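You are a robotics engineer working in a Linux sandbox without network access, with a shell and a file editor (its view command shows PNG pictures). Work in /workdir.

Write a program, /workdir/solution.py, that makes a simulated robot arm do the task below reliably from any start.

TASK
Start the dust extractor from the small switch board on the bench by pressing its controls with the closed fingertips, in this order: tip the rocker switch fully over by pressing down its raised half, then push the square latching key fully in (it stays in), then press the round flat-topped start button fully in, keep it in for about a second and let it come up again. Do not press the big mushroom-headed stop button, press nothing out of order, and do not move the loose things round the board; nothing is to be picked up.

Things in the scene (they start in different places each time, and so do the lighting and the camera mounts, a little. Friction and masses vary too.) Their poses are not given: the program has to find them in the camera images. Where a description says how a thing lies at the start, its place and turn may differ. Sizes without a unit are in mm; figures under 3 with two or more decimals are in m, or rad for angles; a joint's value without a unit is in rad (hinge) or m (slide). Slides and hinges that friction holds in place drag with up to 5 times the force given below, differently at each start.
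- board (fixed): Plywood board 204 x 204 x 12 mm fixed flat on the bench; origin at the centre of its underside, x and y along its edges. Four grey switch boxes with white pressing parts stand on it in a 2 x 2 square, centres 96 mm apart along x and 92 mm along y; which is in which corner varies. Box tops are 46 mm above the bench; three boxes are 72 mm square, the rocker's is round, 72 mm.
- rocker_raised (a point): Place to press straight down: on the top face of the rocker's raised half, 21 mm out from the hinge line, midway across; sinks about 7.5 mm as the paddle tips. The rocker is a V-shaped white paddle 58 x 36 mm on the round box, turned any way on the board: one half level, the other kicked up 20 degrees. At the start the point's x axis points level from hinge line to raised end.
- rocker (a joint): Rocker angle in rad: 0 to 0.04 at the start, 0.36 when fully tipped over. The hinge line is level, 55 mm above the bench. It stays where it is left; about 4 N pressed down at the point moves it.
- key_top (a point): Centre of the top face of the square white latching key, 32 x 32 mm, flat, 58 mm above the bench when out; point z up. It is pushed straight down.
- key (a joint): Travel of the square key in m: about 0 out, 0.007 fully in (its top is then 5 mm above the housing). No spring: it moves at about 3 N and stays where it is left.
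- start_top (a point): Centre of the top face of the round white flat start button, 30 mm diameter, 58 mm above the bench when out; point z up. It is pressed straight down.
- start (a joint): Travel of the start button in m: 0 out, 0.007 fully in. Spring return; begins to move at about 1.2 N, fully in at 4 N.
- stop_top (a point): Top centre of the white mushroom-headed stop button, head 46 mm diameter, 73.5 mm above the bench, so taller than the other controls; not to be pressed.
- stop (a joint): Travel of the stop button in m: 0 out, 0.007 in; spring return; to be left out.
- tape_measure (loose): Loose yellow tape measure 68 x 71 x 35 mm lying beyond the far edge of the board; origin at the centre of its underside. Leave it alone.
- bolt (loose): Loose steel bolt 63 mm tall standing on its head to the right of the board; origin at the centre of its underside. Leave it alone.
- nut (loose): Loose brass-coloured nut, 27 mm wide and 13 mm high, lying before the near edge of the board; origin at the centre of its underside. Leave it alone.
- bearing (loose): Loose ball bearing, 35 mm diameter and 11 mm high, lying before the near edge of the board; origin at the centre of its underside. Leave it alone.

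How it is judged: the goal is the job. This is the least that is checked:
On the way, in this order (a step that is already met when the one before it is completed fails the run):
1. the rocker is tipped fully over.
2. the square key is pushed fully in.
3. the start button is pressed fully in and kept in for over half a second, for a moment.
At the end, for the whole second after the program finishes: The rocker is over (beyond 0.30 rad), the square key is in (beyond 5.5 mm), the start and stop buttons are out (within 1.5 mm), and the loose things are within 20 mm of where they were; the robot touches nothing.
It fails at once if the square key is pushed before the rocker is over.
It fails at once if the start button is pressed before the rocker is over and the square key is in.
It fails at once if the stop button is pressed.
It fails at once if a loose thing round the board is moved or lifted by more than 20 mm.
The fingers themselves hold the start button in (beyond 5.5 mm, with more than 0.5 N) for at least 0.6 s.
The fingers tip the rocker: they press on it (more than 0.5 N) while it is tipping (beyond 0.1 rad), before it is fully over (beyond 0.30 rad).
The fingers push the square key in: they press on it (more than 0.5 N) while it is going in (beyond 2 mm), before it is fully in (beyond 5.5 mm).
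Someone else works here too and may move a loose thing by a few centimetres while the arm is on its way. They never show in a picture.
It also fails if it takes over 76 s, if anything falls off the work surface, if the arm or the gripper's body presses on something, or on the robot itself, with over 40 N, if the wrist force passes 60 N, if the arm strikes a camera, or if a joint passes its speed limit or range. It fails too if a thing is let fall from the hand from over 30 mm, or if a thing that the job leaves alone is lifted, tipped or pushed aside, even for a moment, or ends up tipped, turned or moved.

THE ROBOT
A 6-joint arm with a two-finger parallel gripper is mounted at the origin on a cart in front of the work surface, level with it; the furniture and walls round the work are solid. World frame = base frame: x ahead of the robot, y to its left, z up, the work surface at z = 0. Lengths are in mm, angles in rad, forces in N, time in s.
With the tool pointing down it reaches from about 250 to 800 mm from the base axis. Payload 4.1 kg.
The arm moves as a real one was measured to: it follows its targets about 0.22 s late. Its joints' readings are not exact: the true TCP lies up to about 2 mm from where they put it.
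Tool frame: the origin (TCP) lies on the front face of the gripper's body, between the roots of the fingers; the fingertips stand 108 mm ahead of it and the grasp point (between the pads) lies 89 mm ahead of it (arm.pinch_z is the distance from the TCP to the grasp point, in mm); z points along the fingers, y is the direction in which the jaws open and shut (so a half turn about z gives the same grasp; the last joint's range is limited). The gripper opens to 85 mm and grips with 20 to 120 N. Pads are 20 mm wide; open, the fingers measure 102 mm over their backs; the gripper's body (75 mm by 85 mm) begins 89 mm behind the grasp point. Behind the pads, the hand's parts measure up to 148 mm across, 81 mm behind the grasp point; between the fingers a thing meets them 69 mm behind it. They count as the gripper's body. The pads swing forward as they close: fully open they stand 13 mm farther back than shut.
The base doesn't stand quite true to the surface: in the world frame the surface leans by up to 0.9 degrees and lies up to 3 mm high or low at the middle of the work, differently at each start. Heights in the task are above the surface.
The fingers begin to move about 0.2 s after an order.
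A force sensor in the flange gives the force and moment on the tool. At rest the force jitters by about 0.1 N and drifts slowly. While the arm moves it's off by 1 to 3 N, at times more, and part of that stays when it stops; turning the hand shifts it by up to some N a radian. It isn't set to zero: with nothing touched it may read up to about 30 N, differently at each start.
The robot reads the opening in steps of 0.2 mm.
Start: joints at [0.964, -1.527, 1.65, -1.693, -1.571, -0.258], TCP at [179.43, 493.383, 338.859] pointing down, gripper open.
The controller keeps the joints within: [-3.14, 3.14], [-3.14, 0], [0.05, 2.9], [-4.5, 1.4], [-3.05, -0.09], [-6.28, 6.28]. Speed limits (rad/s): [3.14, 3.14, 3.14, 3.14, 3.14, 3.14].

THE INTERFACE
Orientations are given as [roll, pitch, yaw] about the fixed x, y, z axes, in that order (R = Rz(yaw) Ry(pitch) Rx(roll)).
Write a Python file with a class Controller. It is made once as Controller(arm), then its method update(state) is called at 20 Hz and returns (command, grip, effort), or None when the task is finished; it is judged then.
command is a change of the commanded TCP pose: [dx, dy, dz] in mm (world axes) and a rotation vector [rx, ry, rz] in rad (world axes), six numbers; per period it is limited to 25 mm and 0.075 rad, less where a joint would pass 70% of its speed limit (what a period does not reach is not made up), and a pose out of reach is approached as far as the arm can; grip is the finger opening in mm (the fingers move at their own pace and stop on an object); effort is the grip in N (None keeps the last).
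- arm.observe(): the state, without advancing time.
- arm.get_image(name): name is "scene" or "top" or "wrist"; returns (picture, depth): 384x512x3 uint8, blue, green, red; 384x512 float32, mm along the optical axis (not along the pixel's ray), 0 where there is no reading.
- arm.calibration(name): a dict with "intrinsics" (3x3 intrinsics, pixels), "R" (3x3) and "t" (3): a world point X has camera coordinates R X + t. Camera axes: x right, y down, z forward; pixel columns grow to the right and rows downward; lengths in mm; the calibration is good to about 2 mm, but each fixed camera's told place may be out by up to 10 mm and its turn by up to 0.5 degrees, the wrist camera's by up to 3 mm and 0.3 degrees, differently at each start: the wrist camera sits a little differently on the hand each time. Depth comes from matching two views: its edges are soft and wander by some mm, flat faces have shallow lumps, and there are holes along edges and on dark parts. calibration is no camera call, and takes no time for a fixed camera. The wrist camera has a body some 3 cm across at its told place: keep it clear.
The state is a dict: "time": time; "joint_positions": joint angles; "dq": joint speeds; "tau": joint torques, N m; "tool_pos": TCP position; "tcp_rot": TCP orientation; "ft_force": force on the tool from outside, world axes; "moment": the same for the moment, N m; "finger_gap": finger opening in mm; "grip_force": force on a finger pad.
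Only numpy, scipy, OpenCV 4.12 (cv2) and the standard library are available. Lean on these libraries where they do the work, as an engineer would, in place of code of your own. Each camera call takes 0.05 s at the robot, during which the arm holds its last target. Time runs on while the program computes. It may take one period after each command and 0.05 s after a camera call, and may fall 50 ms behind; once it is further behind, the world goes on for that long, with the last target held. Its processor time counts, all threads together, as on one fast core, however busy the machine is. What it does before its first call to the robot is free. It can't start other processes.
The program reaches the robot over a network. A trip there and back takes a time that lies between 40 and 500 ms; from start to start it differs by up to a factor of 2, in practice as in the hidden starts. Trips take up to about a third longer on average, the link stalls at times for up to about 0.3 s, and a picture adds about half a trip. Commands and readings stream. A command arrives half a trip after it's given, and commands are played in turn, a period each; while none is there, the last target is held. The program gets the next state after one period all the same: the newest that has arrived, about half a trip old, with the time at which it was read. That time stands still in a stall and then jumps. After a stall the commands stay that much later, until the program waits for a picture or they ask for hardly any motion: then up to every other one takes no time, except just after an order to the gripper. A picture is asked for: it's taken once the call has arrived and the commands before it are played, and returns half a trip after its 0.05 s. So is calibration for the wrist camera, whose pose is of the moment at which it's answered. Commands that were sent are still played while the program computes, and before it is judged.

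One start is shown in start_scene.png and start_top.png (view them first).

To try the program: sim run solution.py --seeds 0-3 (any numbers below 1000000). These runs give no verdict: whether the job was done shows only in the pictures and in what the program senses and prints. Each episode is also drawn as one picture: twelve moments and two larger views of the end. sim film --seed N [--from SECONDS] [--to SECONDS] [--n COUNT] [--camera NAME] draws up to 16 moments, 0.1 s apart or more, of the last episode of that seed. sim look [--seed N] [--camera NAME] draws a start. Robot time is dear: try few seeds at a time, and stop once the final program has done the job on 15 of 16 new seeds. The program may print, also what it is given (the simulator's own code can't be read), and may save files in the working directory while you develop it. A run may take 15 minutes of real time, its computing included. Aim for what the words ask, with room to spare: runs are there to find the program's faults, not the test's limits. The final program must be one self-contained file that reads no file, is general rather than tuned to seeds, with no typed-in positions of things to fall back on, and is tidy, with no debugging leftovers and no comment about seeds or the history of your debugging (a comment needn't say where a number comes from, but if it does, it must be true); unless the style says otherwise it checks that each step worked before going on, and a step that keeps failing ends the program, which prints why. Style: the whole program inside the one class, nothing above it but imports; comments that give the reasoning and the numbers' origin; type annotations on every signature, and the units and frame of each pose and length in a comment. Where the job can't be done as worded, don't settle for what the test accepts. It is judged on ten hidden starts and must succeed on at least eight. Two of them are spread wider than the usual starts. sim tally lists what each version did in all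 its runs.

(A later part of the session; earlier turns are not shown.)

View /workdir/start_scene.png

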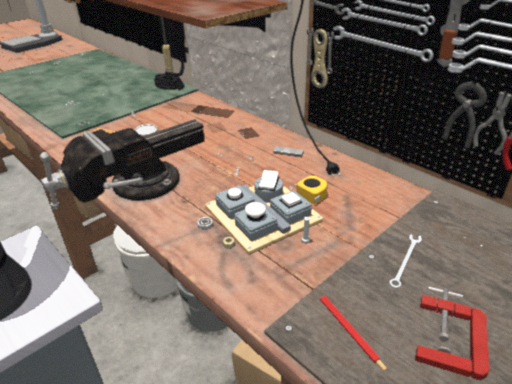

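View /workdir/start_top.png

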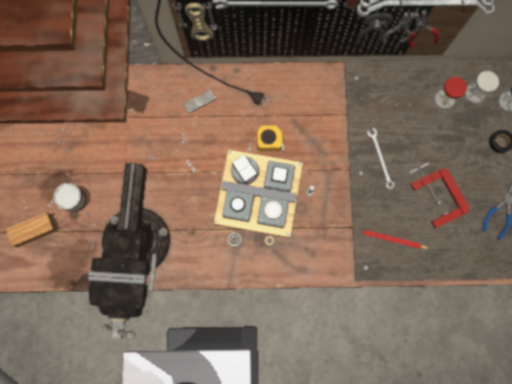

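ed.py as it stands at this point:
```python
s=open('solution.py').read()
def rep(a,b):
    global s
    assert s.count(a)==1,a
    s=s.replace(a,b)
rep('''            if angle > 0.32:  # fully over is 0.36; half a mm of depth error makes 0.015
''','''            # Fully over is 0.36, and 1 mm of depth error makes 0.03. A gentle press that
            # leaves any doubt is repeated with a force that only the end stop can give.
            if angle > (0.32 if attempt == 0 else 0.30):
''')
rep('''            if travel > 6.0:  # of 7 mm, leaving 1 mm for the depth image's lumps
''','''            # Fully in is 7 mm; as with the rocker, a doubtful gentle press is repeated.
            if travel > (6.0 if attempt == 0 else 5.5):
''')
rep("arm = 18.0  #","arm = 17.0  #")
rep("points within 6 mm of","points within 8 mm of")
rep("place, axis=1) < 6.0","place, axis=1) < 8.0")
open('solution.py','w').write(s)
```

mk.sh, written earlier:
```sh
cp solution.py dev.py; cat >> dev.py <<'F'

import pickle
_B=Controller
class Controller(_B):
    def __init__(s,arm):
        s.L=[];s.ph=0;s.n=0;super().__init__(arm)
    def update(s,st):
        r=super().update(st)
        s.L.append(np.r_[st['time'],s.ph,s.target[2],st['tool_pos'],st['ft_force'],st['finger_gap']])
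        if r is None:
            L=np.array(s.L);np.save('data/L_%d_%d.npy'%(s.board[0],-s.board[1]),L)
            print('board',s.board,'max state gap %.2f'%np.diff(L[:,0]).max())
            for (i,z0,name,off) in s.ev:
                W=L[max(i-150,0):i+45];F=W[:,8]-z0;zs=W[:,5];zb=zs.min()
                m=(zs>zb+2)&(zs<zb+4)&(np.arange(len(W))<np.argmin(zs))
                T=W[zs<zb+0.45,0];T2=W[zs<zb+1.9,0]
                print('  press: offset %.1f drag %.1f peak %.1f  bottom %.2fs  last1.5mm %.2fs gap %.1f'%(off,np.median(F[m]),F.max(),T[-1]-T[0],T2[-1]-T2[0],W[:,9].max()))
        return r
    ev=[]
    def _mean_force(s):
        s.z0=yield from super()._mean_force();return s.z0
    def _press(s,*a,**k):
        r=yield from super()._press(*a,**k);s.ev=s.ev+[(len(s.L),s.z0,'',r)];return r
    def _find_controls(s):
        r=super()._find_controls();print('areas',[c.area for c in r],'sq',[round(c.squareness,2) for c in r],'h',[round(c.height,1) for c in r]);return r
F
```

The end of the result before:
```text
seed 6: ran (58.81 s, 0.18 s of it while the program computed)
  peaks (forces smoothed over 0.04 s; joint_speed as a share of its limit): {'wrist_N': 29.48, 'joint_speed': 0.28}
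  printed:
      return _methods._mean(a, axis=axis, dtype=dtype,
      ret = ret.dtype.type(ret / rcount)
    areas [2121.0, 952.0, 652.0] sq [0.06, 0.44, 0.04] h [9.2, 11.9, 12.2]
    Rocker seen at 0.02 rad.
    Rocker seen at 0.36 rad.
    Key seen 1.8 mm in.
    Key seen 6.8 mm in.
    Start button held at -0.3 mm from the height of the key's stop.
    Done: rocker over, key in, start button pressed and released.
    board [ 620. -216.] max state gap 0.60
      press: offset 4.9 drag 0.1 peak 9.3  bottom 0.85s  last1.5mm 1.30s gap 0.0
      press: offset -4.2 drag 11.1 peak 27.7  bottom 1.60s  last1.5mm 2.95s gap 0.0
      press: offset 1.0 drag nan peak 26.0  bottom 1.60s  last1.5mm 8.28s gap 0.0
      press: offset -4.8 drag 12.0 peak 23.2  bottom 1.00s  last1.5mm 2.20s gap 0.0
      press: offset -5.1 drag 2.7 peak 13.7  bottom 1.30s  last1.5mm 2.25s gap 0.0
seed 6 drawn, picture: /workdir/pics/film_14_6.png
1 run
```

```bash
cd /workdir; sed -n 1,225p solution.py; awk 'length>105' solution.py
```

```bash
cd /workdir; sim run solution.py --seeds 1000-1007
```

```text
from typing import Any, Generator, NamedTuple, Optional

import cv2
import numpy as np
from scipy import ndimage
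from scipy.spatial.transform import Rotation


class Controller:
    """Starts the dust extractor: rocker over, square key in, start button for a second.

    The top camera finds the board and the wrist camera tells the four controls apart.
    Both work on depth alone, because the arm's shadow makes a white control look grey.
    Each control is pressed straight down until the force sensor feels its end stop,
    and the result is checked from above before the next one is touched.

    Lengths are in mm, angles in rad, forces in N and times in s. Points and poses are
    in the world frame unless a comment says otherwise. The job is written as generators
    that yield one command per period: [dx, dy, dz] in mm and a rotation vector in rad,
    both in world axes.
    """

    class StepFailed(Exception):
        """A step did not work; the message says why."""

    class Control(NamedTuple):
        """What the wrist camera sees standing on one box."""

        centre: np.ndarray  # x, y of its outline's centre (mm, world)
        axis: np.ndarray  # unit x, y along its longer side (world)
        height: float  # of its middle above the box tops (mm)
        area: float  # of its outline (mm^2)
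        squareness: float  # fourfold moment of its outline: 0 for a disc, 0.43 for a square

    # The board, from the task's description (mm).
    BOARD_HALF = 102.0  # half its side
    BOARD_TOP = 12.0  # above the bench
    BOX_HALF = 36.0  # half a box's side
    BOX_TOP = 46.0  # above the bench
    BOX_OFFSET = 47.0  # box centre from board centre, board axes: mean of 96 / 2 and 92 / 2
    BUTTON_OUT = 12.0  # top of key and start button above the box tops: 58 - 46
    BUTTON_IN = 5.0  # the same after their 7 mm of travel
    STOP_OUT = 27.5  # top of the stop button above the box tops: 73.5 - 46
    HINGE = 9.0  # the rocker's hinge line, and its level half, above the box tops: 55 - 46
    ROCKER_END = 19.0  # its raised end above the box tops: 9 + 29 sin(20 deg)
    ROCKER_ARM = 21.0  # from the hinge line to the place to press, level
    ROCKER_KICK = np.radians(20.0)  # between the paddle's halves (rad)

    # The hand points straight down with yaw 0 (world) throughout. Its flat tip, some
    # 20 x 15 mm, fits every control at any turn, and the camera then faces the board.
    HAND_DOWN = Rotation.from_euler("xyz", [np.pi, 0.0, 0.0])
    FINGERTIP = 108.0  # ahead of the TCP along tool z (mm)
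    GRIP = 35.0  # N: enough to keep the empty fingers shut
    # TCP from the board's centre on the bench (mm, world axes). The camera sits 71 mm ahead
    # of the TCP, so from here it sees about 115 mm round that centre past the fingers. The
    # start pose is about as high, so the way here clears the bench's 170 mm vise by 40 mm.
    VIEW_OFFSET = np.array([-77.0, 0.0, 325.0])

    PERIOD = 0.05  # s
    TRAVEL_SPEED = 350.0  # peak in free air (mm/s); the limit is 500
    TURN_SPEED = 1.0  # peak (rad/s); the limit is 1.5
    # Heights from the wrist camera are trusted this far (mm): its told place may be out by
    # 3 mm, and its calibration by another 2.
    SEEN_DOUBT = 5.0
    # Once one end stop has been felt, the next is known this well (mm): what remains is the
    # error of the box tops' fitted slope, and how hard each stop was pressed.
    FELT_DOUBT = 1.0
    APPROACH_SPEED = 4.0  # mm/s, while the end stop cannot have been reached
    # Against an end stop the force was measured to grow by about 16 N per commanded mm, and
    # to be reported about 0.45 s after the command: this speed (mm/s) overshoots by 9 N.
    CREEP_SPEED = 1.2
    # Forces (N) that only an end stop can give: the most a control may resist (5 x 4 N,
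    # 5 x 3 N, and the 4 N spring), plus 5 N for the sensor's error while moving.
    ROCKER_FORCE = 25.0
    KEY_FORCE = 20.0
    START_FORCE = 9.0
    # The readings must show START_FORCE for this long (s). The force takes about 0.2 s to
    # build up and the release about 0.4 s to take effect, which makes up the second asked for.
    HOLD_TIME = 0.5
    BOARD_SCORE = 0.75  # the board correlates with its model at 0.9, the clutter at under 0.7
    TRIES = 3

    def __init__(self, arm: Any) -> None:
        self.arm = arm
        self.state = arm.observe()
        # The commanded TCP pose (mm, world), summed up from the commands given.
        self.target = np.array(self.state["tool_pos"], float)
        self.target_turn = Rotation.from_euler("xyz", self.state["tcp_rot"])
        self.board = np.zeros(2)  # x, y of the board's centre (mm, world), once found
        self.boxes = np.zeros((4, 2))  # x, y of the boxes' centres (mm, world), once seen
        self.plane = np.zeros(3)  # box tops, once seen: z = a x + b y + c (mm, world)
        self.job = self._run()

    def update(self, state: dict) -> Optional[tuple[np.ndarray, float, float]]:
        """Gives the next command with the fingers shut, or None when the job has ended."""
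        self.state = state
        command = next(self.job, None)
        return None if command is None else (command, 0.0, self.GRIP)

    # ------------------------------------------------------------------ the job

    def _run(self) -> Generator[np.ndarray, None, None]:
        """The three presses in order; a step that keeps failing ends the job."""
        try:
            self.board = self._find_board()
            yield from self._go_to_view()
            if self.state["finger_gap"] > 2.0:
                raise self.StepFailed("the fingers did not shut")
            rocker, key, start = self._find_controls()
            offset = yield from self._tip_rocker(rocker)
            offset = yield from self._push_key(key, offset)
            yield from self._press_start(start, offset)
            self._check_end_state(rocker, key, start)
            print("Done: rocker over, key in, start button pressed and released.")
        except self.StepFailed as failure:
            print(f"Stopped: {failure}.")
            yield from self._glide(np.append(self.target[:2], self.VIEW_OFFSET[2]))

    def _tip_rocker(self, rocker: Control) -> Generator[np.ndarray, None, float]:
        """Presses the raised half down level, checks the angle, returns _press's offset (mm)."""
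        place = rocker.centre + self.ROCKER_ARM * rocker.axis  # x, y (mm, world)
        for attempt in range(self.TRIES):
            felt = yield from self._press(place, self.ROCKER_END, self.HINGE, None,
                                          self.ROCKER_FORCE, gently=attempt == 0)
            yield from self._withdraw()
            angle = self._rocker_angle(self._look(), rocker)
            print(f"Rocker seen at {angle:.2f} rad.")
            # Fully over is 0.36, and 1 mm of depth error makes 0.03. A gentle press that
            # leaves any doubt is repeated with a force that only the end stop can give.
            if angle > (0.32 if attempt == 0 else 0.30):
                return felt
        raise self.StepFailed("the rocker does not tip fully over")

    def _push_key(self, key: Control, offset: float) -> Generator[np.ndarray, None, float]:
        """Pushes the key in and checks that it stays in; takes and returns _press's offset (mm)."""
        for attempt in range(self.TRIES):
            felt = yield from self._press(key.centre, self.BUTTON_OUT, self.BUTTON_IN, offset,
                                          self.KEY_FORCE, gently=attempt == 0)
            yield from self._withdraw()
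            travel = self.BUTTON_OUT - self._height_at(self._look(), key.centre)
            print(f"Key seen {travel:.1f} mm in.")
            # Fully in is 7 mm; as with the rocker, a doubtful gentle press is repeated.
            if travel > (6.0 if attempt == 0 else 5.5):
                return felt
        raise self.StepFailed("the square key does not go fully in")

    def _press_start(self, start: Control, offset: float) -> Generator[np.ndarray, None, None]:
        """Holds the start button against its end stop for about a second.

        The hand hides the button meanwhile, so this is checked by feel: button and key end
        at the same height, so _press must find the offset (mm) that it found at the key.
        """
        for attempt in range(self.TRIES):
            limit = self.START_FORCE + 4.0 * attempt  # in case the sensor's error misled us
            felt = yield from self._press(start.centre, self.BUTTON_OUT, self.BUTTON_IN, offset,
                                          limit, gently=False, hold=self.HOLD_TIME)
            yield from self._withdraw()
            print(f"Start button held at {felt - offset:+.1f} mm from the height of the key's stop.")
            if felt - offset < 1.5:  # the button counts as in over its last 1.5 mm
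                return
        raise self.StepFailed("the start button does not go fully in")

    def _check_end_state(self, rocker: Control, key: Control, start: Control) -> None:
        """Checks that the start button has come up and that the other two have stayed."""
        points = self._look()
        if self._height_at(points, start.centre) < self.BUTTON_OUT - 1.5:
            raise self.StepFailed("the start button did not come up again")
        if self._height_at(points, key.centre) > self.BUTTON_IN + 1.5:
            raise self.StepFailed("the square key did not stay in")
        if self._rocker_angle(points, rocker) < 0.30:
            raise self.StepFailed("the rocker did not stay over")

    # ------------------------------------------------------------------ pressing

    def _press(self, place: np.ndarray, top: float, bottom: float, offset: Optional[float],
               limit: float, gently: bool, hold: float = 0.0) -> Generator[np.ndarray, None, float]:
        """Presses straight down at place (x, y in mm, world) until an end stop is felt.

        top and bottom are the control's heights above the box tops (mm), out and in. The
        press ends when the force has been over limit (N) for hold (s) or, if done gently,
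        as soon as it jumps above the control's own drag. Returns how far above its seen
        height the end stop was felt (mm); offset is the same from an earlier press, if any.
        """
        offset, doubt = (0.0, self.SEEN_DOUBT) if offset is None else (offset, self.FELT_DOUBT)
        # TCP heights (mm, world) with the fingertips on the box top and at the end stop.
        z_box = self.plane @ np.append(place, 1.0) + self.FINGERTIP + offset
        z_stop = z_box + bottom
        # The last stretch is vertical, from 20 mm above the stop button's head to 3 mm clear.
        yield from self._glide(np.append(place, z_box + self.STOP_OUT + 20.0))
        yield from self._move(np.append(place, z_box + top + doubt + 3.0))
        zero = yield from self._mean_force()

        trace = []  # TCP height (mm, world) and upward force (N) of each reading
        last_time, since, z_felt = None, None, z_stop  # since: when the end stop was met (s)
        while True:
            step = 0.0  # down (mm); none while holding, or blind because the link has stalled
            if self.state["time"] != last_time:
                last_time = self.state["time"]
                z, force = self.state["tool_pos"][2], self.state["ft_force"][2] - zero
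                trace.append((z, force))
                if force > limit or (gently and self._met_end_stop(np.array(trace))):
                    if since is None:
                        since, z_felt = last_time, z
                    if last_time - since >= hold:
                        return z_felt - z_stop + offset
                elif z < z_stop - 2.0 * self.SEEN_DOUBT:
                    raise self.StepFailed("no end stop was felt where a control was seen")
                else:
                    since = None
                    near = self.target[2] < z_stop + doubt
                    step = (self.CREEP_SPEED if near else self.APPROACH_SPEED) * self.PERIOD
            self.target[2] -= step
            yield np.array([0.0, 0.0, -step, 0.0, 0.0, 0.0])

    @staticmethod
    def _met_end_stop(trace: np.ndarray) -> bool:
        """Whether a control that was giving way now resists clearly more than it dragged.

        trace has rows of TCP height (mm, world) and force (N). The drag is read from 1 to
        3 mm back, since an end stop builds up its first 10 N within 0.3 mm. A drag under
        2.5 N may be the sensor's error, in which case nothing has been touched yet.
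        """
        z, force = trace[-1]
        drag = trace[(trace[:, 0] > z + 1.0) & (trace[:, 0] < z + 3.0), 1]
        return drag.size > 3 and drag.min() > 2.5 and force > drag.max() + 6.0
```

```text
seed 1000: ran (40.03 s)
  peaks (forces smoothed over 0.04 s; joint_speed as a share of its limit): {'wrist_N': 30.46, 'joint_speed': 0.31}
  printed:
    Rocker seen at 0.34 rad.
    Key seen 7.1 mm in.
    Start button held at -0.2 mm from the height of the key's stop.
    Done: rocker over, key in, start button pressed and released.
seed 1001: ran (37.39 s)
  peaks (forces smoothed over 0.04 s; joint_speed as a share of its limit): {'wrist_N': 19.02, 'joint_speed': 0.31}
  printed:
    Rocker seen at 0.35 rad.
    Key seen 7.1 mm in.
    Start button held at -0.5 mm from the height of the key's stop.
    Done: rocker over, key in, start button pressed and released.
seed 1002: ran (41.46 s, 0.05 s of it while the program computed)
  peaks (forces smoothed over 0.04 s; joint_speed as a share of its limit): {'wrist_N': 21.05, 'joint_speed': 0.31}
  printed:
    Rocker seen at 0.34 rad.
    Key seen 7.1 mm in.
    Start button held at -0.4 mm from the height of the key's stop.
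    Done: rocker over, key in, start button pressed and released.
seed 1003: ran (38.44 s, 0.05 s of it while the program computed)
  peaks (forces smoothed over 0.04 s; joint_speed as a share of its limit): {'wrist_N': 24.97, 'joint_speed': 0.28}
  printed:
    Rocker seen at 0.35 rad.
    Key seen 7.3 mm in.
    Start button held at +0.8 mm from the height of the key's stop.
    Done: rocker over, key in, start button pressed and released.
seed 1004: ran (42.16 s, 0.05 s of it while the program computed)
  peaks (forces smoothed over 0.04 s; joint_speed as a share of its limit): {'wrist_N': 22.96, 'joint_speed': 0.31}
  printed:
    Rocker seen at 0.35 rad.
    Key seen 7.2 mm in.
    Start button held at +0.3 mm from the height of the key's stop.
    Done: rocker over, key in, start button pressed and released.
seed 1005: ran (40.79 s)
  peaks (forces smoothed over 0.04 s; joint_speed as a share of its limit): {'wrist_N': 23.17, 'joint_speed': 0.35}
  printed:
    Rocker seen at 0.36 rad.
    Key seen 7.3 mm in.
    Start button held at +0.3 mm from the height of the key's stop.
    Done: rocker over, key in, start button pressed and released.
seed 1006: ran (39.66 s, 0.11 s of it while the program computed)
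  peaks (forces smoothed over 0.04 s; joint_speed as a share of its limit): {'wrist_N': 25.71, 'joint_speed': 0.36}
  printed:
    Rocker seen at 0.35 rad.
    Key seen 7.2 mm in.
    Start button held at +0.2 mm from the height of the key's stop.
    Done: rocker over, key in, start button pressed and released.
seed 1007: ran (40.89 s, 0.05 s of it while the program computed)
  peaks (forces smoothed over 0.04 s; joint_speed as a share of its limit): {'wrist_N': 24.56, 'joint_speed': 0.3}
  printed:
    Rocker seen at 0.35 rad.
    Key seen 7.1 mm in.
    Start button held at +1.3 mm from the height of the key's stop.
    Done: rocker over, key in, start button pressed and released.
seed 1000 drawn, picture: /workdir/pics/film_22_1000.png
seed 1001 drawn, picture: /workdir/pics/film_22_1001.png
seed 1002 drawn, picture: /workdir/pics/film_22_1002.png
seed 1003 drawn, picture: /workdir/pics/film_22_1003.png
seed 1004 drawn, picture: /workdir/pics/film_22_1004.png
seed 1005 drawn, picture: /workdir/pics/film_22_1005.png
seed 1006 drawn, picture: /workdir/pics/film_22_1006.png
seed 1007 drawn, picture: /workdir/pics/film_22_1007.png
8 run
```

```bash
cd /workdir; cp dev.py dev2.py; cat >> dev2.py <<'E'
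    def _look(s):
        p=super()._look();s.n+=1;np.save('data/look%d.npy'%s.n,p);print('plane',s.plane,s.boxes.round().tolist());return p
E
sim run dev2.py --seeds 1007; f=$(ls -t data/L_* | head -1); python3 -c "
import numpy as np
np.set_printoptions(suppress=True,linewidth=150,precision=2)
L=np.load('$f')
L=L[(L[:,5]<185)]
for r in L[::4]: print(r[[0,2,3,4,5,6,7,8]])
" | tail -90; sim film --seed 1007 --from 30 --to 38 --n 6 --camera wrist
```

```text
seed 1007: ran (40.89 s, 0.05 s of it while the program computed)
  peaks (forces smoothed over 0.04 s; joint_speed as a share of its limit): {'wrist_N': 24.56, 'joint_speed': 0.3}
  printed:
    plane [9.58571959e-03 2.66846307e-03 4.13070053e+01] [[586.0, -178.0], [530.0, -254.0], [606.0, -310.0], [662.0, -234.0]]
    areas [2176.0, 1011.0, 659.0] sq [0.07, 0.41, 0.05] h [9.2, 11.5, 11.9]
    plane [1.01453107e-02 3.46027241e-03 4.11990060e+01] [[586.0, -178.0], [530.0, -254.0], [606.0, -310.0], [662.0, -234.0]]
    Rocker seen at 0.35 rad.
    plane [9.51374275e-03 2.93563555e-03 4.14381846e+01] [[586.0, -178.0], [530.0, -254.0], [606.0, -310.0], [662.0, -234.0]]
    Key seen 7.1 mm in.
    Start button held at +1.3 mm from the height of the key's stop.
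    plane [9.63851299e-03 2.30845831e-03 4.12240891e+01] [[586.0, -178.0], [530.0, -254.0], [606.0, -310.0], [662.0, -234.0]]
    Done: rocker over, key in, start button pressed and released.
    board [ 588. -256.] max state gap 0.69
      press: offset -1.7 drag 5.6 peak 15.3  bottom 1.20s  last1.5mm 2.40s gap 0.0
      press: offset -2.8 drag 12.0 peak 22.4  bottom 1.05s  last1.5mm 2.30s gap 0.0
      press: offset -1.5 drag 4.2 peak 13.9  bottom 1.15s  last1.5mm 1.60s gap 0.0
seed 1007 drawn, picture: /workdir/pics/film_23_1007.png
1 run
[  12.81  166.22  644.77 -250.64  167.25    3.45    5.13    8.41]
[  13.01  165.98  644.77 -250.63  167.03    3.6     5.01    8.88]
[  13.21  165.74  644.76 -250.63  166.78    3.58    5.02    8.73]
[  13.41  165.5   644.77 -250.64  166.53    3.04    5.32    9.43]
[  13.61  165.26  644.75 -250.67  166.3     2.66    5.08    9.2 ]
[  13.81  165.02  644.76 -250.66  166.06    2.99    5.38    8.99]
[  14.01  164.78  644.74 -250.67  165.8     2.96    4.94    9.03]
[  14.21  164.54  644.72 -250.68  165.54    2.18    4.99    9.68]
[  14.41  164.3   644.73 -250.69  165.32    2.7     5.01    9.96]
[  14.61  164.06  644.73 -250.69  165.09    2.87    5.14    9.91]
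[  14.81  163.82  644.72 -250.68  164.82    2.6     4.95    9.41]
[  15.01  163.58  644.73 -250.69  164.58    2.51    5.22    9.5 ]
[  15.21  163.34  644.7  -250.72  164.37    2.48    4.96    9.62]
[  15.41  163.1   644.7  -250.72  164.08    2.58    5.01    9.89]
[  15.61  162.86  644.71 -250.73  163.87    2.17    4.9     9.75]
[  15.81  162.62  644.69 -250.73  163.61    2.05    4.72    9.29]
[  16.01  162.38  644.69 -250.74  163.38    2.49    4.64    9.6 ]
[  16.21  162.14  644.67 -250.76  163.11    2.31    4.75    9.01]
[  16.41  161.9   644.67 -250.74  162.88    2.38    4.66    9.31]
[  16.61  161.66  644.68 -250.75  162.63    2.65    4.68    9.18]
[  16.81  161.42  644.66 -250.76  162.4     2.63    4.33    8.99]
[  17.01  161.18  644.67 -250.76  162.27    2.12    4.99   10.54]
[  17.21  160.94  644.68 -250.77  162.2     0.56    5.21   12.82]
[  17.41  160.7   644.67 -250.78  162.17   -0.67    6.04   15.13]
[  17.61  160.64  644.68 -250.78  162.11   -1.93    6.78   17.18]
[  17.81  160.64  644.66 -250.77  162.06   -2.35    6.89   18.89]
[  18.01  160.64  644.8  -250.33  164.78    5.97    6.44    2.64]
[  18.21  200.64  644.94 -250.38  179.46    5.67    5.75    2.84]
[  21.9   168.81  584.72 -179.73  175.94    6.75    7.07    2.76]
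[  22.1   168.81  584.72 -179.64  170.1     6.18    7.62    3.94]
[  22.3   168.81  584.75 -179.66  169.03    6.39    7.16    2.88]
[  22.5   168.81  584.74 -179.66  168.83    6.49    7.05    3.23]
[  22.7   168.01  584.75 -179.66  168.83    6.62    7.12    2.96]
[  22.9   167.21  584.73 -179.62  168.74    6.47    7.04    3.04]
[  23.1   166.41  584.76 -179.66  168.25    6.06    6.92    2.91]
[  23.3   165.61  584.74 -179.65  167.49    6.21    7.17    3.44]
[  23.5   164.81  584.75 -179.65  166.68    6.44    6.61    4.61]
[  23.7   164.01  584.76 -179.65  165.9     6.68    6.83    3.95]
[  23.9   163.21  584.76 -179.63  165.11    6.63    6.06    4.2 ]
[  24.1   162.41  584.74 -179.64  164.28    6.63    6.41    3.84]
[  24.3   161.61  584.77 -179.65  163.63    4.49    7.18    8.69]
[  24.5   160.81  584.78 -179.63  163.31    1.72    8.54   14.82]
[  24.7   160.01  584.78 -179.65  162.57    1.86    8.79   15.45]
[  24.9   159.21  584.78 -179.65  161.79    2.22    8.87   14.93]
[  25.1   158.55  584.8  -179.67  160.98    2.41    8.9    15.56]
[  25.3   158.31  584.79 -179.66  160.17    2.37    9.09   15.61]
[  25.5   158.07  584.79 -179.66  159.48    1.98    8.89   14.54]
[  25.7   157.83  584.79 -179.64  159.1     2.      9.     14.98]
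[  25.9   157.59  584.81 -179.65  158.83    1.76    9.19   15.16]
[  26.1   157.35  584.8  -179.64  158.59    1.52    9.31   14.85]
[  26.3   157.11  584.8  -179.67  158.36    1.38    9.36   14.73]
[  26.5   156.87  584.8  -179.66  158.11    1.57    8.98   14.56]
[  26.7   156.63  584.81 -179.66  157.88    1.7     8.68   14.46]
[  26.9   156.39  584.8  -179.66  157.64    1.91    8.87   14.54]
[  27.1   156.15  584.8  -179.66  157.42    1.59    8.81   14.45]
[  27.3   155.91  584.8  -179.68  157.16    1.85    8.67   14.16]
[  27.5   155.67  584.81 -179.66  156.93    1.73    8.33   14.36]
[  27.7   155.43  584.81 -179.68  156.83    0.51    8.89   16.88]
[  27.9   155.19  584.82 -179.67  156.77   -1.18    9.17   19.68]
[  28.1   155.07  584.82 -179.65  156.68   -2.29    9.91   22.5 ]
[  28.3   155.07  584.83 -179.67  156.63   -3.42   10.44   25.52]
[  28.5   155.07  584.71 -179.6   157.55    6.59    6.71    2.48]
[  28.7   195.07  584.77 -179.67  169.5     7.04    7.14    2.26]
[  32.29  167.48  606.57 -311.69  184.48    6.31    6.93    4.66]
[  32.49  167.48  606.74 -311.79  172.3     6.46    6.68    3.25]
[  32.69  167.48  606.75 -311.77  168.27    5.59    6.74    3.02]
[  32.89  167.48  606.77 -311.77  167.61    6.27    6.51    3.14]
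[  33.09  167.28  606.76 -311.78  167.49    6.01    6.88    3.09]
[  33.29  166.48  606.77 -311.77  167.46    6.21    6.71    3.29]
[  33.49  165.68  606.77 -311.79  167.36    6.32    6.86    3.38]
[  33.69  164.88  606.76 -311.79  166.73    6.49    6.78    3.98]
[  33.89  164.08  606.77 -311.75  165.96    6.74    6.36    4.51]
[  34.09  163.28  606.77 -311.8   165.17    6.13    6.49    3.3 ]
[  34.29  162.48  606.77 -311.77  164.46    5.74    7.17    4.11]
[  34.49  161.68  606.78 -311.8   163.71    5.8     7.01    5.18]
[  34.69  160.88  606.79 -311.79  162.95    5.2     7.76    5.8 ]
[  34.89  160.08  606.8  -311.8   162.17    5.2     7.06    5.84]
[  35.09  159.28  606.8  -311.79  161.39    5.31    8.34    6.93]
[  35.29  158.48  606.81 -311.8   160.62    5.36    7.45    7.68]
[  35.49  157.68  606.81 -311.8   159.85    5.23    7.72    7.8 ]
[  35.69  157.16  606.8  -311.81  159.06    5.31    7.61    7.25]
[  35.89  156.92  606.8  -311.8   158.28    5.48    7.83    7.04]
[  36.09  156.68  606.84 -311.81  157.85    4.21    8.53   10.85]
[  36.29  156.56  606.84 -311.81  157.79    2.82    9.42   13.27]
[  36.49  156.56  606.83 -311.8   157.68    1.33   10.19   15.46]
[  36.69  156.56  606.83 -311.79  157.65    1.23   10.22   16.75]
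[  36.89  156.56  606.85 -311.78  157.64    0.72   10.87   17.08]
[  37.09  156.56  606.8  -311.81  157.78    2.33    9.83   13.18]
[  37.29  156.56  606.77 -311.77  163.65    6.38    7.58    3.32]
[  37.49  196.56  606.85 -311.84  179.81    7.45    6.32    3.81]
picture: /workdir/pics/part_0_1007.png
```

View /workdir/pics/part_0_1007.png

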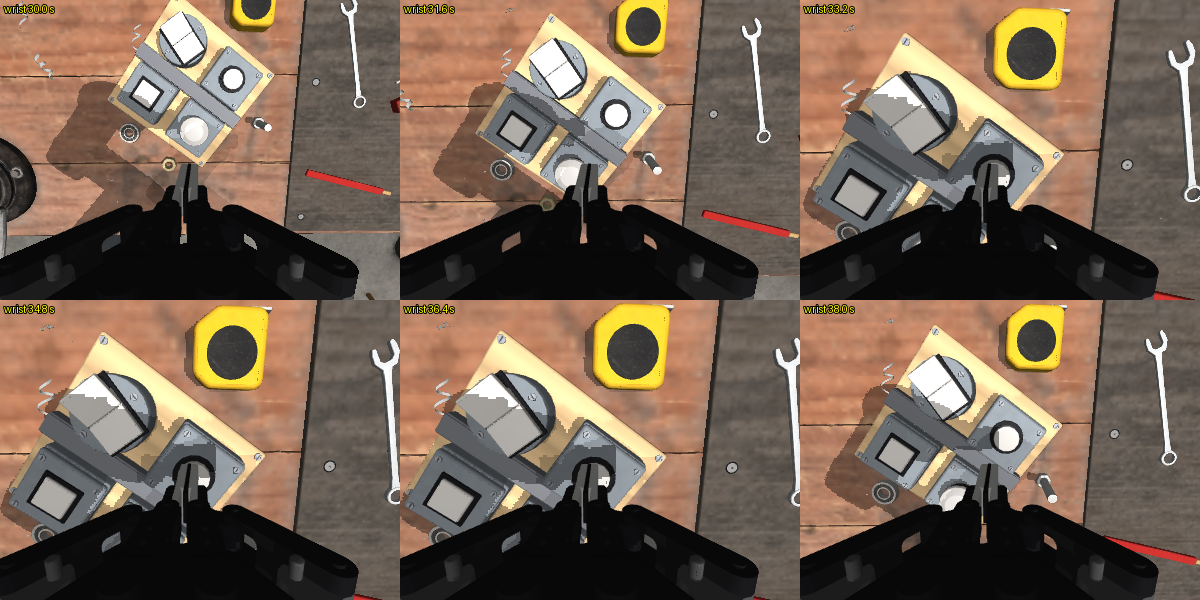

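```bash
cd /workdir; cat > ed.py <<'E'
s=open('solution.py').read()
def rep(a,b):
    global s
    assert s.count(a)==1,a
    s=s.replace(a,b)
rep("FELT_DOUBT = 1.0","FELT_DOUBT = 1.5")
rep('''        The hand hides the button meanwhile, so this is checked by feel: button and key end
        at the same height, so _press must find the offset (mm) that it found at the key.
''','''        The hand hides the button meanwhile, so this is checked by feel. The force held is
        over twice what its spring can give, and since button and key end at the same
        height, _press must find about the offset (mm) that it found at the key.
''')
rep("            if felt - offset < 1.5:  # the button counts as in over its last 1.5 mm\n",
    "            if felt - offset < self.FELT_DOUBT + 1.0:  # 1 mm spare, lest a good press be repeated\n")
open('solution.py','w').write(s)
E
python3 ed.py; sim run solution.py --seeds 2000-2007 | grep -v drawn
```

```text
seed 2000: ran (42.13 s, 0.1 s of it while the program computed)
  peaks (forces smoothed over 0.04 s; joint_speed as a share of its limit): {'wrist_N': 20.4, 'joint_speed': 0.29}
  printed:
    Rocker seen at 0.34 rad.
    Key seen 7.3 mm in.
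    Start button held at -0.3 mm from the height of the key's stop.
    Done: rocker over, key in, start button pressed and released.
seed 2001: ran (38.97 s)
  peaks (forces smoothed over 0.04 s; joint_speed as a share of its limit): {'wrist_N': 32.06, 'joint_speed': 0.31}
  printed:
    Rocker seen at 0.36 rad.
    Key seen 7.2 mm in.
    Start button held at +0.6 mm from the height of the key's stop.
    Done: rocker over, key in, start button pressed and released.
seed 2002: ran (41.57 s, 0.05 s of it while the program computed)
  peaks (forces smoothed over 0.04 s; joint_speed as a share of its limit): {'wrist_N': 33.37, 'joint_speed': 0.33}
  printed:
    Rocker seen at 0.34 rad.
    Key seen 7.1 mm in.
    Start button held at +0.7 mm from the height of the key's stop.
    Done: rocker over, key in, start button pressed and released.
seed 2003: ran (38.93 s)
  peaks (forces smoothed over 0.04 s; joint_speed as a share of its limit): {'wrist_N': 19.54, 'joint_speed': 0.36}
  printed:
    Rocker seen at 0.36 rad.
    Key seen 6.9 mm in.
    Start button held at +0.6 mm from the height of the key's stop.
    Done: rocker over, key in, start button pressed and released.
seed 2004: ran (38.81 s)
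  peaks (forces smoothed over 0.04 s; joint_speed as a share of its limit): {'wrist_N': 22.36, 'joint_speed': 0.29}
  printed:
    Rocker seen at 0.33 rad.
    Key seen 6.9 mm in.
    Start button held at +0.6 mm from the height of the key's stop.
    Done: rocker over, key in, start button pressed and released.
seed 2005: ran (40.48 s)
  peaks (forces smoothed over 0.04 s; joint_speed as a share of its limit): {'wrist_N': 24.45, 'joint_speed': 0.31}
  printed:
    Rocker seen at 0.34 rad.
    Key seen 7.2 mm in.
    Start button held at +0.6 mm from the height of the key's stop.
    Done: rocker over, key in, start button pressed and released.
seed 2006: ran (41.33 s, 0.1 s of it while the program computed)
  peaks (forces smoothed over 0.04 s; joint_speed as a share of its limit): {'wrist_N': 24.89, 'joint_speed': 0.28}
  printed:
    Rocker seen at 0.34 rad.
    Key seen 6.9 mm in.
    Start button held at +0.4 mm from the height of the key's stop.
    Done: rocker over, key in, start button pressed and released.
seed 2007: ran (39.78 s)
  peaks (forces smoothed over 0.04 s; joint_speed as a share of its limit): {'wrist_N': 24.26, 'joint_speed': 0.32}
  printed:
    Rocker seen at 0.36 rad.
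    Key seen 7.1 mm in.
    Start button held at -0.0 mm from the height of the key's stop.
    Done: rocker over, key in, start button pressed and released.
8 run
```

```bash
cd /workdir; sim run solution.py --seeds 2008-2015 | grep -v drawn; sim tally; python3 -c "
import cv2,glob,numpy as np
ims=[]
for s in range(2000,2016):
    im=cv2.imread(glob.glob(f'pics/film_*_{s}.png')[0])
    a=im[675:975,100:480].copy();cv2.putText(a,str(s),(300,20),0,.6,(0,255,255),2);ims.append(a)
cv2.imwrite('o.png',np.vstack([np.hstack(ims[i:i+4]) for i in range(0,16,4)]))"
```

View /workdir/o.png

```text
seed 2008: ran (43.47 s)
  peaks (forces smoothed over 0.04 s; joint_speed as a share of its limit): {'wrist_N': 27.05, 'joint_speed': 0.31}
  printed:
    Rocker seen at 0.33 rad.
    Key seen 7.2 mm in.
    Start button held at +0.4 mm from the height of the key's stop.
    Done: rocker over, key in, start button pressed and released.
seed 2009: ran (39.44 s, 0.05 s of it while the program computed)
  peaks (forces smoothed over 0.04 s; joint_speed as a share of its limit): {'wrist_N': 29.35, 'joint_speed': 0.38}
  printed:
    Rocker seen at 0.36 rad.
    Key seen 7.3 mm in.
    Start button held at -0.2 mm from the height of the key's stop.
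    Done: rocker over, key in, start button pressed and released.
seed 2010: ran (40.8 s, 0.05 s of it while the program computed)
  peaks (forces smoothed over 0.04 s; joint_speed as a share of its limit): {'wrist_N': 21.24, 'joint_speed': 0.29}
  printed:
    Rocker seen at 0.37 rad.
    Key seen 7.2 mm in.
    Start button held at -0.8 mm from the height of the key's stop.
    Done: rocker over, key in, start button pressed and released.
seed 2011: ran (41.38 s, 0.05 s of it while the program computed)
  peaks (forces smoothed over 0.04 s; joint_speed as a share of its limit): {'wrist_N': 27.56, 'joint_speed': 0.3}
  printed:
    Rocker seen at 0.35 rad.
    Key seen 7.1 mm in.
    Start button held at +0.5 mm from the height of the key's stop.
    Done: rocker over, key in, start button pressed and released.
seed 2012: ran (43.84 s)
  peaks (forces smoothed over 0.04 s; joint_speed as a share of its limit): {'wrist_N': 24.51, 'joint_speed': 0.35}
  printed:
    Rocker seen at 0.35 rad.
    Key seen 7.1 mm in.
    Start button held at +0.3 mm from the height of the key's stop.
    Done: rocker over, key in, start button pressed and released.
seed 2013: ran (39.28 s, 0.1 s of it while the program computed)
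  peaks (forces smoothed over 0.04 s; joint_speed as a share of its limit): {'wrist_N': 24.11, 'joint_speed': 0.35}
  printed:
    Rocker seen at 0.35 rad.
    Key seen 7.3 mm in.
    Start button held at +0.5 mm from the height of the key's stop.
    Done: rocker over, key in, start button pressed and released.
seed 2014: ran (36.35 s, 0.1 s of it while the program computed)
  peaks (forces smoothed over 0.04 s; joint_speed as a share of its limit): {'wrist_N': 22.59, 'joint_speed': 0.34}
  printed:
    Rocker seen at 0.35 rad.
    Key seen 6.9 mm in.
    Start button held at +0.5 mm from the height of the key's stop.
    Done: rocker over, key in, start button pressed and released.
seed 2015: ran (41.08 s, 0.05 s of it while the program computed)
  peaks (forces smoothed over 0.04 s; joint_speed as a share of its limit): {'wrist_N': 25.08, 'joint_speed': 0.33}
  printed:
    Rocker seen at 0.36 rad.
    Key seen 7.2 mm in.
    Start button held at -0.5 mm from the height of the key's stop.
    Done: rocker over, key in, start button pressed and released.
8 run
version 1, probe.py: 2 runs, on seeds 0-1; peak wrist force 0 N, highest fall 0 mm, largest shift of a thing to be left alone 0 mm
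version 2, probe.py: 3 runs, on seeds 0,2,6; peak wrist force 1 N, highest fall 0 mm, largest shift of a thing to be left alone 0 mm
version 3, probe2.py: 1 runs, on seeds 0; peak wrist force 40 N, highest fall 0 mm, largest shift of a thing to be left alone 0 mm
version 4, dev.py: 3 runs, on seeds 0-2; peak wrist force 26 N, highest fall 0 mm, largest shift of a thing to be left alone 0 mm
version 5, dev.py: 4 runs, on seeds 11,16,19,22; peak wrist force 30 N, highest fall 0 mm, largest shift of a thing to be left alone 0 mm
version 6, fault.py: 1 runs, on seeds 6; peak wrist force 30 N, highest fall 0 mm, largest shift of a thing to be left alone 0 mm
version 7, solution.py: 8 runs, on seeds 1000-1007; peak wrist force 30 N, highest fall 0 mm, largest shift of a thing to be left alone 0 mm
version 8, dev2.py: 1 runs, on seeds 1007; peak wrist force 25 N, highest fall 0 mm, largest shift of a thing to be left alone 0 mm
version 9, solution.py as it stands: 16 runs, on seeds 2000-2015; peak wrist force 33 N, highest fall 0 mm, largest shift of a thing to be left alone 0 mm
```

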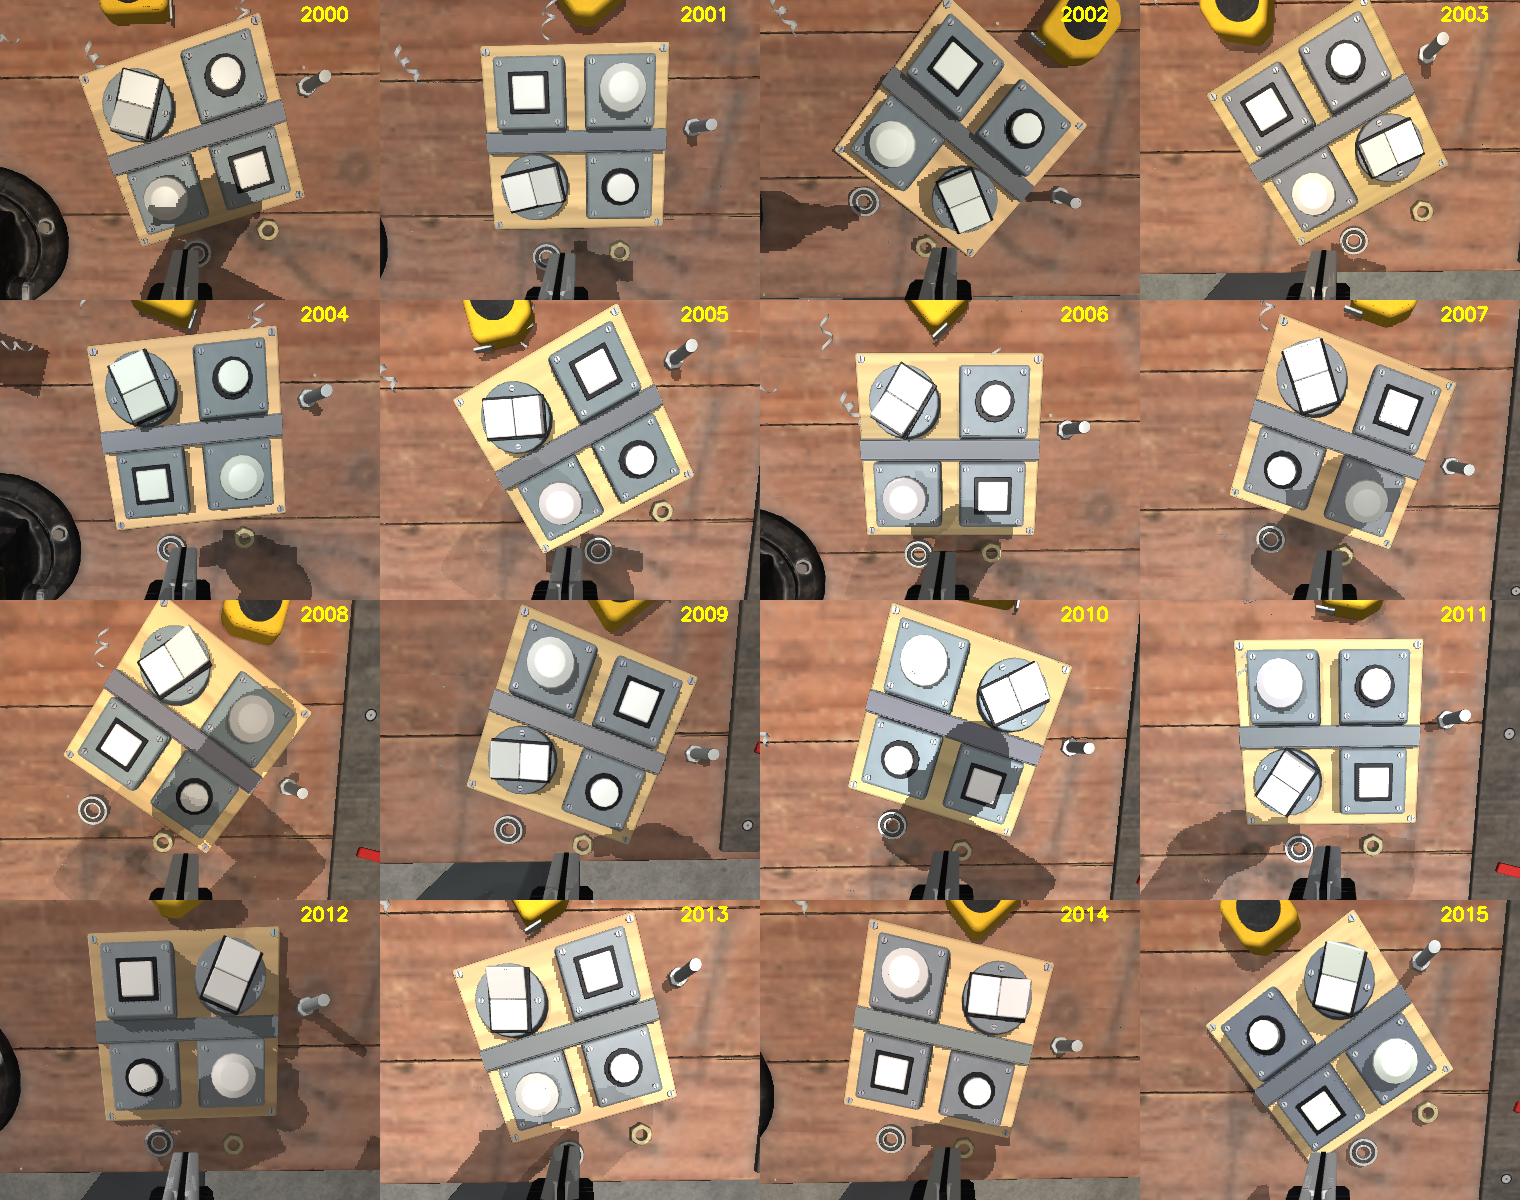

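```bash
cd /workdir; rm -rf probe*.py percept.py v.py v2.py off.py ed.py mk.sh dev*.py fault.py o.png data __pycache__; ls; sim tally | tail -1
```

```text
pics
solution.py
start_scene.png
start_top.png
version 9, solution.py as it stands: 16 runs, on seeds 2000-2015; peak wrist force 33 N, highest fall 0 mm, largest shift of a thing to be left alone 0 mm
```

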